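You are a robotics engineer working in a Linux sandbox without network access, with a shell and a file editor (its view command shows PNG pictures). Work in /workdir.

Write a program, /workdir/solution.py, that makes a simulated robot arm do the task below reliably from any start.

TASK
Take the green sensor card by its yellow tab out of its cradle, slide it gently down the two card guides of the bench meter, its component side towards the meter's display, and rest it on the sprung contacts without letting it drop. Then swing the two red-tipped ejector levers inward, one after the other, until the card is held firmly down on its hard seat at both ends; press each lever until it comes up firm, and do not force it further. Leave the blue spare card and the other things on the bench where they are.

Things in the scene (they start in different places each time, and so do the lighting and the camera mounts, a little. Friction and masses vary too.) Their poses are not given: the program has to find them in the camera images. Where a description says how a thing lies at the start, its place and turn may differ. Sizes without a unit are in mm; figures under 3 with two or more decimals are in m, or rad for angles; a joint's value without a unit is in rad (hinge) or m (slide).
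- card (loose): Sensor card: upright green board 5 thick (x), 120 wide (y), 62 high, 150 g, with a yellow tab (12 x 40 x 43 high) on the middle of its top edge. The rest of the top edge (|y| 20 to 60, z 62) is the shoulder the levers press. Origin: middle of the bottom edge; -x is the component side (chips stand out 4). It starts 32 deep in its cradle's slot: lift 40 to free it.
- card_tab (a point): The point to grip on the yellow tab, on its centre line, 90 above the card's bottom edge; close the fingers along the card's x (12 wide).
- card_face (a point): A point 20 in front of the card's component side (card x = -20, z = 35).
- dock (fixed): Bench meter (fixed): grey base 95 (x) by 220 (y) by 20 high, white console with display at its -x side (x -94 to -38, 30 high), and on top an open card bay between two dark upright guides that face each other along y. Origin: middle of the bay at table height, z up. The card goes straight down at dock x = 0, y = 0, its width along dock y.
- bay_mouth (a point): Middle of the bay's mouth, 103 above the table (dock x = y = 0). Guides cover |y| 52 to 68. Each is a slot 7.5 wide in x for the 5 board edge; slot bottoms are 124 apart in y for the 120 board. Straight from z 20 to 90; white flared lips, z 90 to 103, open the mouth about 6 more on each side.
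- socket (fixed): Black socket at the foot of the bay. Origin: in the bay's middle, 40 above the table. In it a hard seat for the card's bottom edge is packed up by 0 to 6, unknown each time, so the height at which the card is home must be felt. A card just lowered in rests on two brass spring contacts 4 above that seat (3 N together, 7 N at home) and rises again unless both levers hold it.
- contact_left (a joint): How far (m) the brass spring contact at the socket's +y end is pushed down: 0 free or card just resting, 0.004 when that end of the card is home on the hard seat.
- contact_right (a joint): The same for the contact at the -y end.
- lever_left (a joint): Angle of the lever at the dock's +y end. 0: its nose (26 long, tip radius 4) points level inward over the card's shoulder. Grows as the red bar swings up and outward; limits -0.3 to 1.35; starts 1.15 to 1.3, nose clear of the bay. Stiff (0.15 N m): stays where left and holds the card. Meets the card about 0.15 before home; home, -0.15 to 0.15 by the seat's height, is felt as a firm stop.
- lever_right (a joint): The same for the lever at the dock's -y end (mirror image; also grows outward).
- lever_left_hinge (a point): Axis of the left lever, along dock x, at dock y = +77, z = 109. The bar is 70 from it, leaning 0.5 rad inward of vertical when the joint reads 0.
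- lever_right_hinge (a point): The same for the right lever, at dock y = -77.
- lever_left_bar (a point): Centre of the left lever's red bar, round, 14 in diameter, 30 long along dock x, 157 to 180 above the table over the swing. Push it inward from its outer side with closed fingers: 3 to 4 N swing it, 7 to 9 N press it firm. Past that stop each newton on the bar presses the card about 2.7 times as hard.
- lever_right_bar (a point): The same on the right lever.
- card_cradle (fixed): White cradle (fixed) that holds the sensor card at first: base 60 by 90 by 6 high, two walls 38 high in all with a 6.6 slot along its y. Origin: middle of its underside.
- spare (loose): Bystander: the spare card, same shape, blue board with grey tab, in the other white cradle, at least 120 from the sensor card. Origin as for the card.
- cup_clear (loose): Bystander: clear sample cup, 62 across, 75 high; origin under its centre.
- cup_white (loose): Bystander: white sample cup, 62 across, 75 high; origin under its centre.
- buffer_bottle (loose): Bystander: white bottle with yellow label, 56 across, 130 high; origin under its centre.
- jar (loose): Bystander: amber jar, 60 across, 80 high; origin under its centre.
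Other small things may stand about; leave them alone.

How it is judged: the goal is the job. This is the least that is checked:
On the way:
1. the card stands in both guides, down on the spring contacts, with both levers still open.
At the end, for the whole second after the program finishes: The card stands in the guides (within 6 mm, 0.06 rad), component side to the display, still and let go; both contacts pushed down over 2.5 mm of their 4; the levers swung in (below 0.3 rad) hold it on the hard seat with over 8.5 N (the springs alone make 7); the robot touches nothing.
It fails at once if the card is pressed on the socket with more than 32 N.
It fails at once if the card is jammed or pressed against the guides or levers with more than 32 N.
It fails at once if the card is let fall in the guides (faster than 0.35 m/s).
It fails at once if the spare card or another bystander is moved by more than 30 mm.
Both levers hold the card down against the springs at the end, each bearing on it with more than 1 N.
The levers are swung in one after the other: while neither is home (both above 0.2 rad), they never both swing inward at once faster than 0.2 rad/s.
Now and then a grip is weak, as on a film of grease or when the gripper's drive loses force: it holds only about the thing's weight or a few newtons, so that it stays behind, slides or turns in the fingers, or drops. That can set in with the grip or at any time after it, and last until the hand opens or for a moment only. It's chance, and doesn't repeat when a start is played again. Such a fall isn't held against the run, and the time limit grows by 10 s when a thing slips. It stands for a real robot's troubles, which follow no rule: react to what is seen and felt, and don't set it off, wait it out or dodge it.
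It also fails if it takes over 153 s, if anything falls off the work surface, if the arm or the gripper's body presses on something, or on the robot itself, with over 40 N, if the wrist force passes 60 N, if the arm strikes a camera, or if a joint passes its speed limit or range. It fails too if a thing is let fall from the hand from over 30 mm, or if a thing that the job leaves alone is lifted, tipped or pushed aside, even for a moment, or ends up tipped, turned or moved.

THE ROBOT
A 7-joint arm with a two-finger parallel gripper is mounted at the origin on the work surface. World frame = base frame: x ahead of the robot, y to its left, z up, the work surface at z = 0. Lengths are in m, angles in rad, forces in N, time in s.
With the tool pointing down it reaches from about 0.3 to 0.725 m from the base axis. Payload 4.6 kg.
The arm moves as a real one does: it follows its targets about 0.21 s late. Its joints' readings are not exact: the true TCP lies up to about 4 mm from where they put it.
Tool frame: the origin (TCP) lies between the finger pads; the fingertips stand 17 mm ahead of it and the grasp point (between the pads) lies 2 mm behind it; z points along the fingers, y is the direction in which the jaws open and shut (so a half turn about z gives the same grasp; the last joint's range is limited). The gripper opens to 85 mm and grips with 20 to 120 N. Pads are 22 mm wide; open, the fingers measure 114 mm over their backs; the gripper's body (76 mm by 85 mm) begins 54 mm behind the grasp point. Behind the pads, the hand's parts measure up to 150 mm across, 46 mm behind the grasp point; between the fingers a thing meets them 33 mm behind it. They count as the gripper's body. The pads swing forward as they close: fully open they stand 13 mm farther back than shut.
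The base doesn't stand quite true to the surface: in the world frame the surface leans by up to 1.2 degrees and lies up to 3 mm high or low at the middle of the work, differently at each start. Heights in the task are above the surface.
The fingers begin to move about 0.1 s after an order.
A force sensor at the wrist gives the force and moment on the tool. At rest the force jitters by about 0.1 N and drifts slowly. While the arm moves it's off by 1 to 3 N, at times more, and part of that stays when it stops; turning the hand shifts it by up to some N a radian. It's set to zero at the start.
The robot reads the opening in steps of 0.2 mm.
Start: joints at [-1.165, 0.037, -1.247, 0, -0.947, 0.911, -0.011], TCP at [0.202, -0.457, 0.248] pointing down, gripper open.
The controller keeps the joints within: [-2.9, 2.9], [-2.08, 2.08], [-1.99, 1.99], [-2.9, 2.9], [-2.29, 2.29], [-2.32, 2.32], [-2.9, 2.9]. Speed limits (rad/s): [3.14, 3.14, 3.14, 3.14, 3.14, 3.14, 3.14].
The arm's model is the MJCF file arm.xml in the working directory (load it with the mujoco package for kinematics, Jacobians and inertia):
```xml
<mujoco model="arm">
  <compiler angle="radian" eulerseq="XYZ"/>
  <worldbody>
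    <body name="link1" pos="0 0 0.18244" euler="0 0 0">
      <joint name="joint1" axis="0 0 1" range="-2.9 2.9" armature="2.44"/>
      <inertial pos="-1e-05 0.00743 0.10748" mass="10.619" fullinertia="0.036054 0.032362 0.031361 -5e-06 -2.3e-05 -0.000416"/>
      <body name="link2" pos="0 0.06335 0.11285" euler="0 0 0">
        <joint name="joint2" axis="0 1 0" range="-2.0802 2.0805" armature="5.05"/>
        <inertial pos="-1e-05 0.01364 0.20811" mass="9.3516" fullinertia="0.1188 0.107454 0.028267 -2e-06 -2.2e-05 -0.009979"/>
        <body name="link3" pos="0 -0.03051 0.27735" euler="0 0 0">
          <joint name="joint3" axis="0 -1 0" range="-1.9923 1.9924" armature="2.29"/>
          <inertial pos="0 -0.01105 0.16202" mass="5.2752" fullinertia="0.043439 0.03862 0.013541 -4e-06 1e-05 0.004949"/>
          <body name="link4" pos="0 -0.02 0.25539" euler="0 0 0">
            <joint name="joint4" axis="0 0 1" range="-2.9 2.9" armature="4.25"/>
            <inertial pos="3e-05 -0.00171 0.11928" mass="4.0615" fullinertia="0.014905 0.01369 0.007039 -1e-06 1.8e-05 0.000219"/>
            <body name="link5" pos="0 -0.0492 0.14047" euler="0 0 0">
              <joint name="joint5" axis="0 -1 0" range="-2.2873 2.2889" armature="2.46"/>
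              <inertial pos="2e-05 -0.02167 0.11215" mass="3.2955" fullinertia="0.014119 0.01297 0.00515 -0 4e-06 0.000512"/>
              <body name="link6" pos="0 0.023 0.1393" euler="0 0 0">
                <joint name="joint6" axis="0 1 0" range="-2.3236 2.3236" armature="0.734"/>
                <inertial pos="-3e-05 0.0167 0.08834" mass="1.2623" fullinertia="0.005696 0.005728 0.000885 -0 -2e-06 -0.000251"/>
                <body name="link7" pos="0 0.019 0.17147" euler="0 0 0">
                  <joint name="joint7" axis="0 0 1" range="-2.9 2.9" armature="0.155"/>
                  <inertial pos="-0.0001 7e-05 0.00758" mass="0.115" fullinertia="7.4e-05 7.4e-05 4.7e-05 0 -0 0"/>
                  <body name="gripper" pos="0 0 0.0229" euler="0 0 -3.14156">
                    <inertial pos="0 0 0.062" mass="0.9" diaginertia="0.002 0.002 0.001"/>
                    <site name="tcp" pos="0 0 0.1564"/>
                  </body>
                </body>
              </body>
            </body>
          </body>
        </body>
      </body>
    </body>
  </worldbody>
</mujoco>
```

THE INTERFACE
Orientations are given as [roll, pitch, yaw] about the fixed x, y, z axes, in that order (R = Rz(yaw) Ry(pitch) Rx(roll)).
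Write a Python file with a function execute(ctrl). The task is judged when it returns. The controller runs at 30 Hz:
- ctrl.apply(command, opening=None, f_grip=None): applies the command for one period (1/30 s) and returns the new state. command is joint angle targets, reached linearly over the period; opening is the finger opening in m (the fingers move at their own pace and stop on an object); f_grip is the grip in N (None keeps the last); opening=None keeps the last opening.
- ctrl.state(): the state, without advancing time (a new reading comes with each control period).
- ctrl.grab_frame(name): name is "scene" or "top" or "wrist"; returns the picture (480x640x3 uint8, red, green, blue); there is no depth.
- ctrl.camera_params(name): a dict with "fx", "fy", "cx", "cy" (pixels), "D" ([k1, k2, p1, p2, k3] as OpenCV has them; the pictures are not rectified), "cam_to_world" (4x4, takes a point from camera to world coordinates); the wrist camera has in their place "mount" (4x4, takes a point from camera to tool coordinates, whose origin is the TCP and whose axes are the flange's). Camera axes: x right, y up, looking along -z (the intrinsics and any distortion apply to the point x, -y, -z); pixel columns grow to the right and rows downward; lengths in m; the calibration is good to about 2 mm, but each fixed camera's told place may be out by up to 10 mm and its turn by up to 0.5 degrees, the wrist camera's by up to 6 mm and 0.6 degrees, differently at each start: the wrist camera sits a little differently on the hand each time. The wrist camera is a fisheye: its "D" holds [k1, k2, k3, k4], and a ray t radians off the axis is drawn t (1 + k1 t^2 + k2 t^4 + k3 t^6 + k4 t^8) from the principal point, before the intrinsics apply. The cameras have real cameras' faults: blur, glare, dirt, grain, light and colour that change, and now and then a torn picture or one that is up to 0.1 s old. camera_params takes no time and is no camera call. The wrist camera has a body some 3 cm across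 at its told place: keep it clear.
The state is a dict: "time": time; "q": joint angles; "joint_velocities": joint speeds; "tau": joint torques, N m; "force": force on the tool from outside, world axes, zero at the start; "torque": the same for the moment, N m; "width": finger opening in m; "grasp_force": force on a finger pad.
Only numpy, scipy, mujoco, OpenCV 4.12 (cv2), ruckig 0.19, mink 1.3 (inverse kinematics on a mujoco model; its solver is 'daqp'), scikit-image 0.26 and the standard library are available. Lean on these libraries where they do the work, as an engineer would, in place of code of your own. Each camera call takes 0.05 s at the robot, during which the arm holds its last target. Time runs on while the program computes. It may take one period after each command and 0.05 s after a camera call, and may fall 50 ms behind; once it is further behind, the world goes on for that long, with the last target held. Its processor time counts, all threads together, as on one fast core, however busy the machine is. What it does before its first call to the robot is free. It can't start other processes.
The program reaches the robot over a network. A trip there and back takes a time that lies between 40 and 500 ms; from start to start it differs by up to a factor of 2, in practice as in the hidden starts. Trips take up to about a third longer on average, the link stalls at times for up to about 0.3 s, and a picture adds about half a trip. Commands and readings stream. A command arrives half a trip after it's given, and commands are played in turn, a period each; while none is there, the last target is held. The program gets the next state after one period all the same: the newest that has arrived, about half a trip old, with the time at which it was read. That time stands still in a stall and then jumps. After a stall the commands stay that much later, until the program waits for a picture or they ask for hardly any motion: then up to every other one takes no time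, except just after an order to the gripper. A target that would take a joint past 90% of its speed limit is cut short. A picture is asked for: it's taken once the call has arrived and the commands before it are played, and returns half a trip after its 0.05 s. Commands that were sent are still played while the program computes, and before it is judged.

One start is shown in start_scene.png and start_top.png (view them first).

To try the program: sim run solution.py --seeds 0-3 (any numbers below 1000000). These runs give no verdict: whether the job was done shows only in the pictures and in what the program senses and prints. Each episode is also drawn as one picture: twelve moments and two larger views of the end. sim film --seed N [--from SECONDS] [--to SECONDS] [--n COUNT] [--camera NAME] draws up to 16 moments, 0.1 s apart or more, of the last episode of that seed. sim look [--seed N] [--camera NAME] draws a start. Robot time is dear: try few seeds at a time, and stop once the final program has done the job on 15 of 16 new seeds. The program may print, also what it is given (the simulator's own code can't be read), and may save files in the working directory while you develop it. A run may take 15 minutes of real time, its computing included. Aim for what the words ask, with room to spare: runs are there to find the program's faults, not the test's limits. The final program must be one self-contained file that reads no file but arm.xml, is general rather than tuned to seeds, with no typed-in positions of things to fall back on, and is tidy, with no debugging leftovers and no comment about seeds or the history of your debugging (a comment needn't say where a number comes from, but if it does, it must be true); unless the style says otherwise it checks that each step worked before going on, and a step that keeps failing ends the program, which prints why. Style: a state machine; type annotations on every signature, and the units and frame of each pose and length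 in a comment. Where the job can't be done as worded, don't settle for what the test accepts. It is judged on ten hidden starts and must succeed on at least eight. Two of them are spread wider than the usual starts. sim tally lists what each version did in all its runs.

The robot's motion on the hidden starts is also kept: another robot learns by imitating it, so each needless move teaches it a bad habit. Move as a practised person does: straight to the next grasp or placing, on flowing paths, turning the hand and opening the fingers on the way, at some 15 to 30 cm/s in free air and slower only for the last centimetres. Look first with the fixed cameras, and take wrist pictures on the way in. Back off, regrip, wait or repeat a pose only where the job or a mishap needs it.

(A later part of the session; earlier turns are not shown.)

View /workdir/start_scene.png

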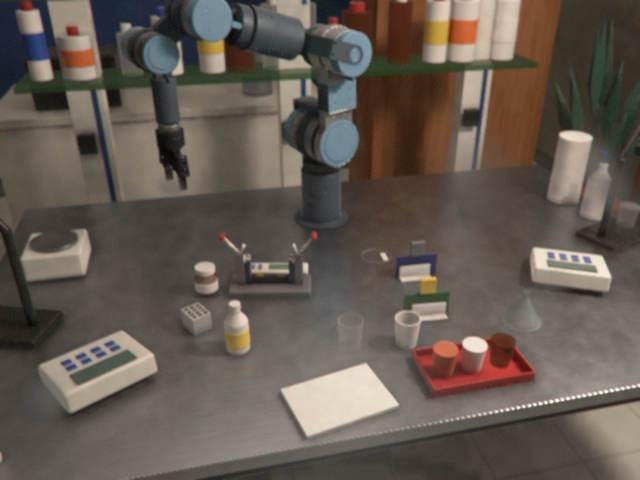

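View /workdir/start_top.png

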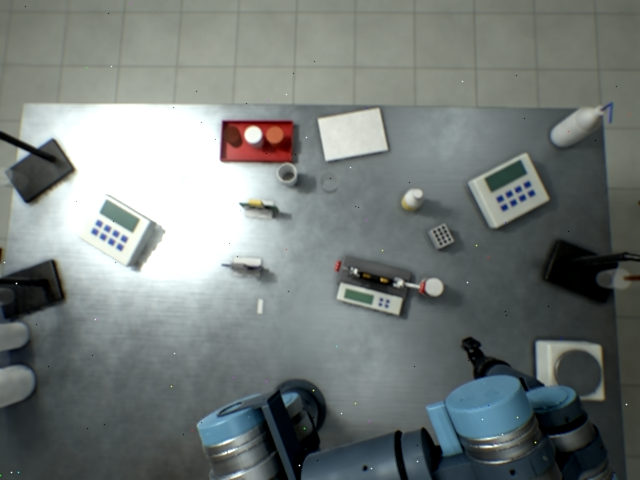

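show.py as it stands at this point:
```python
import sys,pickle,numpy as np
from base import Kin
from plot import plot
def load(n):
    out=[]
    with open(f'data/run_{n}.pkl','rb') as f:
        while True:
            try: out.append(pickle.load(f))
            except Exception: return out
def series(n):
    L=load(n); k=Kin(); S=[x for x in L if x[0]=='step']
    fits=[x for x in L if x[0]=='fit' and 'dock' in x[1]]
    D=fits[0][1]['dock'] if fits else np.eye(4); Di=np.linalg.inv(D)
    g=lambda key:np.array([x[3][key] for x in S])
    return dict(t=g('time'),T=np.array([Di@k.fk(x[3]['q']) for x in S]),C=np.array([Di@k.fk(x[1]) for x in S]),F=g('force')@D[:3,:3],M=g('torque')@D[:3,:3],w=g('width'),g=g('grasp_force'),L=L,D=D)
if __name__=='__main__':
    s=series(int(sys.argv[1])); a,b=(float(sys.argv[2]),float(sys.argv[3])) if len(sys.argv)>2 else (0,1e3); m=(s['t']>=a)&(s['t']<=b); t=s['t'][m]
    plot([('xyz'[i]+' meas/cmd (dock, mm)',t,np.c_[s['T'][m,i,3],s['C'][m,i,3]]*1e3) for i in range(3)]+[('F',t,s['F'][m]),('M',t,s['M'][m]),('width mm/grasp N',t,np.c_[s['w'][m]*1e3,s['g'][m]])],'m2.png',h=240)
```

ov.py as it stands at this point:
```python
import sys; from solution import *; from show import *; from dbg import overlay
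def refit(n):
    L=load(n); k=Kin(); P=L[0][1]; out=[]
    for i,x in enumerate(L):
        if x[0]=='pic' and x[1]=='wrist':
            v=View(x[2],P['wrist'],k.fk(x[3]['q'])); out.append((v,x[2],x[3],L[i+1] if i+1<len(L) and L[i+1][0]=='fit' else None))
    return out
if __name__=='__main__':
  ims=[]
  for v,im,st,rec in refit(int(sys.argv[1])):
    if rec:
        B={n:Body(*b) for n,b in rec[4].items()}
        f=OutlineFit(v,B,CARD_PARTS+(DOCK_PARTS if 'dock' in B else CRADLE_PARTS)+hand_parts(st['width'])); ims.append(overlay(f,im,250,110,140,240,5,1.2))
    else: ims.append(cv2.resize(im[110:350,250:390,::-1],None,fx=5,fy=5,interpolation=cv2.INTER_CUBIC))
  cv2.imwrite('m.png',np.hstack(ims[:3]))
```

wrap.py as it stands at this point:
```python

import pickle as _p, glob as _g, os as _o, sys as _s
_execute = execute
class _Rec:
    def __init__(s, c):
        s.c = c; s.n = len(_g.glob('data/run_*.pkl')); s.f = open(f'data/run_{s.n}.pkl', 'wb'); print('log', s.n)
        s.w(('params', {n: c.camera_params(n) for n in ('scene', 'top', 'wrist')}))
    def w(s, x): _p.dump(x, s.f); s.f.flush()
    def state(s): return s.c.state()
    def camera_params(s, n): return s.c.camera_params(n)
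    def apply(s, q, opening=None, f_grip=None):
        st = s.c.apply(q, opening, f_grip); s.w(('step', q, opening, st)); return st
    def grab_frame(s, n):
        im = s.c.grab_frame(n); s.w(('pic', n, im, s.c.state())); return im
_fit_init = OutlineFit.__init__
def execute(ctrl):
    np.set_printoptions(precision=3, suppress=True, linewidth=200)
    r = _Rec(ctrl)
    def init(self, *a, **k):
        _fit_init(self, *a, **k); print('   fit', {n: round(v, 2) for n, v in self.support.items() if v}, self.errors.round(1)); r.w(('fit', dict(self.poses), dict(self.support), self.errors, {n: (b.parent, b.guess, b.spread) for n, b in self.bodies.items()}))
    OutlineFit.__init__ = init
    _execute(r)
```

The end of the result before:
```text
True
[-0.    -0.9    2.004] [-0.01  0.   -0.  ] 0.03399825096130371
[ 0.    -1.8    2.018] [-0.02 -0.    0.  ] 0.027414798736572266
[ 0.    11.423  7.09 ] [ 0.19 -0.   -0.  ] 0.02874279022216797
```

```bash
cd /workdir; sim run dev.py --seeds 2-5
```

```text
seed 2: ran (75.03 s, 0.76 s of it while the program computed)
  peaks (forces smoothed over 0.04 s; joint_speed as a share of its limit): {'wrist_N': 19.77, 'joint_speed': 0.3}
  printed:
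    log 1
      0.0 s  SURVEY
      0.9 s  SIGHT_CARD
       fit {'tool': 0.72, 'card': 0.7} [-0.1 -1.7  0.6  0.6  0.1  0.3 -0.2 -0.7 -1.8 -0.1 -0.5 -0.2]
      5.6 s  GRASP
      8.2 s  CARRY
     11.2 s  SIGHT_BAY
    grip [ 0.    -0.8    1.018] [-0.02 -0.    0.  ]
       fit {'card': 0.72, 'dock': 0.99, 'contacts': 1.0, 'right': 0.9} [ 1.1  0.1 -0.7 -0.2 -1.9  0.3 -1.9  0.5  0.5 -0.6 -0.4 -0.1  0.4 -0.1 -1.7  0.8 -0.  -0.6  0.   0.  -0.7]
     12.2 s  LOWER
    rest 0.04457510437030679 0.04183942420866116 [-0.181  0.836  2.446] [0.    0.499 0.   ]
     22.6 s  RELEASE
     23.1 s  SWING_LEVER
    lever -1 home -0.09340095823468882 angle 0.016599041765311184 15.687854684136237 15.683261895317502
     47.1 s  SWING_LEVER
    lever 1 home -0.09340095823468882 angle 0.016599041765311184 18.360142146784785 18.321487036836626
     71.2 s  INSPECT
       fit {'dock': 1.0, 'contacts': 1.0, 'left': 0.76, 'right': 0.95, 'card': 0.94} [ 0.6  0.4 -0.1  0.  -0.5 -0.1 -0.8 -0.1  0.1  0.4  0.6  0.1 -0.  -1.2 -1.5  0.2 -0.6 -0.3  0.5  0.5 -0.2]
    The card is on its seat under both levers.
seed 3: ran (66.5 s, 0.99 s of it while the program computed)
  peaks (forces smoothed over 0.04 s; joint_speed as a share of its limit): {'wrist_N': 16.07, 'joint_speed': 0.25}
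  printed:
    log 1
      0.0 s  SURVEY
      1.6 s  SIGHT_CARD
       fit {'tool': 0.63, 'card': 0.68} [ 0.  -0.5  1.2  0.3  0.2  0.4 -0.5 -0.8 -1.4 -0.1  0.1 -0.5]
      6.2 s  GRASP
      9.1 s  CARRY
     11.6 s  SIGHT_BAY
    grip [-0.    -6.192  0.288] [-0.08  0.   -0.  ]
       fit {'card': 0.86, 'dock': 1.0, 'left': 1.0, 'right': 0.94} [-0.6  0.2 -0.4  0.2  0.6  0.1  0.1 -0.1  0.  -0.2 -0.1  0.   0.1 -0.1 -1.6  0.7 -1.3  0.7  0.  -0.  -0.8]
     12.8 s  LOWER
    rest 0.0847824340056345 0.07892642497884866 [-0.275 -2.356  2.472] [ 0.    -0.024  0.   ]
             the card didn't come to rest at the height of the contacts
     17.3 s  SIGHT_BAY
    grip [ 0.     4.498 -0.888] [ 0.05 -0.    0.  ]
       fit {'card': 0.92, 'dock': 1.0, 'contacts': 1.0, 'right': 0.86} [-1.   0.3 -0.1 -0.1 -0.2 -0.4  0.1 -0.2  0.4  0.1  0.2 -0.4  0.1 -0.1 -1.2  0.6 -1.8 -1.7 -0.3  0.  -0.8]
     20.7 s  LOWER
    rest 0.043479105626839355 0.04037108468605177 [-0.692  0.283  2.496] [0. 0. 0.]
     32.8 s  RELEASE
     33.5 s  SWING_LEVER
    lever -1 home -0.13583636027963908 angle -0.02583636027963908 2.7303742428953557 6.773205812622919
     38.3 s  SWING_LEVER
    lever 1 home -0.13583636027963908 angle -0.02583636027963908 9.270764473897334 9.241648116344283
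     62.3 s  INSPECT
       fit {'dock': 1.0, 'contacts': 0.5, 'left': 0.74, 'right': 0.97, 'card': 1.0} [-0.5 -0.  -0.1 -0.2 -0.2 -0.2  0.  -0.5 -0.6  0.2 -0.2 -0.6  0.1 -0.2 -0.1  0.6 -0.4  0.1  0.5  0.3  0.2]
    The card is on its seat under both levers.
seed 4: ran (51.06 s, 0.8 s of it while the program computed)
  peaks (forces smoothed over 0.04 s; joint_speed as a share of its limit): {'wrist_N': 33.7, 'joint_speed': 0.33}
  printed:
    log 3
      0.0 s  SURVEY
      0.9 s  SIGHT_CARD
       fit {'tool': 0.62, 'card': 0.84} [ 0.1  0.8 -1.1 -0.3 -0.2  0.2 -0.2 -0.2 -0.8  0.   0.8 -0.1]
      5.7 s  GRASP
      8.4 s  CARRY
     11.4 s  SIGHT_BAY
    grip [ 0.    -1.8   -1.982] [-0.02 -0.    0.  ]
       fit {'card': 0.66, 'dock': 1.0, 'contacts': 0.91, 'left': 1.0, 'right': 0.9} [ 0.4  0.2 -0.5 -0.6 -1.3 -0.3 -0.5 -0.4 -0.6 -0.3  0.1 -0.3 -0.   0.5 -0.5  0.6  0.5 -0.9  0.1 -0.  -1.4]
     12.3 s  LOWER
    rest 0.04478117067827535 0.0421427516193241 [-1.994  0.346  2.824] [-0.744  0.     0.   ]
     22.3 s  RELEASE
     22.8 s  SWING_LEVER
    lever -1 home -0.08544351609661022 angle -0.01745021153676309 6.622740716155464 6.715218008762315
             the lever didn't come up firm where the card is home
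     46.8 s  INSPECT
       fit {'dock': 1.0, 'contacts': 0.81, 'left': 0.37, 'right': 0.77, 'card': 0.98} [ 0.1  1.  -0.1  0.4 -0.5 -0.2 -0.3 -0.1  0.4  1.3  0.4 -0.4 -0.1  1.1  0.7  0.  -1.7 -0.2  1.7  0.7  0.3]
    The card is on its seat under both levers.
seed 5: ran (52.63 s, 0.77 s of it while the program computed)
  peaks (forces smoothed over 0.04 s; joint_speed as a share of its limit): {'wrist_N': 15.29, 'joint_speed': 0.5}
  printed:
    log 2
      0.0 s  SURVEY
      1.1 s  SIGHT_CARD
       fit {'tool': 0.68, 'card': 0.87} [-0.4  1.1  0.4  0.2 -0.2 -0.2 -0.1  0.  -1.2  0.6  0.3 -0.3]
      5.8 s  GRASP
      8.6 s  CARRY
     12.8 s  SIGHT_BAY
    grip [-0.     1.8    1.018] [ 0.02 -0.   -0.  ]
       fit {'card': 0.86, 'dock': 0.99, 'contacts': 0.96, 'left': 0.87} [-0.1 -0.8 -0.  -0.5 -1.4 -0.5  0.7  0.3  0.6  0.9 -0.1 -0.5 -0.5 -0.3 -2.3  1.   0.6 -2.2  0.1  0.6  0. ]
     13.8 s  LOWER
    rest 0.04650488405193808 0.04369811709304401 [-0.766 -0.011  2.303] [0. 0. 0.]
     23.7 s  RELEASE
     24.3 s  SWING_LEVER
    lever 1 home -0.019044072198595056 angle 0.05422375743876247 6.445969639631168 6.494075050862599
             the lever didn't come up firm where the card is home
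     48.1 s  INSPECT
       fit {'dock': 0.98, 'contacts': 0.82, 'left': 0.95, 'right': 0.27, 'card': 0.94} [ 0.1  0.4  0.3  0.  -0.3 -0.2  0.4  0.7  0.6 -0.9 -0.1 -0.2  0.1 -0.5 -0.6  0.9  1.2  0.2 -1.2 -1.  -0.7]
    The card is on its seat under both levers.
seed 2 drawn, picture: /workdir/pics/film_8_2.png
seed 3 drawn, picture: /workdir/pics/film_8_3.png
seed 4 drawn, picture: /workdir/pics/film_8_4.png
seed 5 drawn, picture: /workdir/pics/film_8_5.png
4 run
```

```bash
cd /workdir; sed -i "s/s.n = len(_g.glob('data\/run_\*.pkl'))/s.n = int(open('data\/batch').read()) * 100000 + int(abs(c.camera_params('scene')['cam_to_world'][0][3]) * 1e8) % 100000/" wrap.py; ls -la data; python show.py 3 5 30; cp m2.png m3.png; python show.py 2 5 30;  python ov.py 3
```

View /workdir/m3.png

View /workdir/m2.png

View /workdir/m.png

```text
total 41164
drwxr-xr-x 2 agent agent     4096 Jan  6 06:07 .
drwxr-xr-x 5 agent agent     4096 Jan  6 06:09 ..
-rw-r--r-- 1 agent agent  2766001 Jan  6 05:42 p0_0.pkl
-rw-r--r-- 1 agent agent 14266535 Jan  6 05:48 p1.pkl
-rw-r--r-- 1 agent agent  7170246 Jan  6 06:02 run_0.pkl
-rw-r--r-- 1 agent agent  6762373 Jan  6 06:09 run_1.pkl
-rw-r--r-- 1 agent agent  5595044 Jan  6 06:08 run_2.pkl
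-rw-r--r-- 1 agent agent  5571686 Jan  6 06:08 run_3.pkl
```

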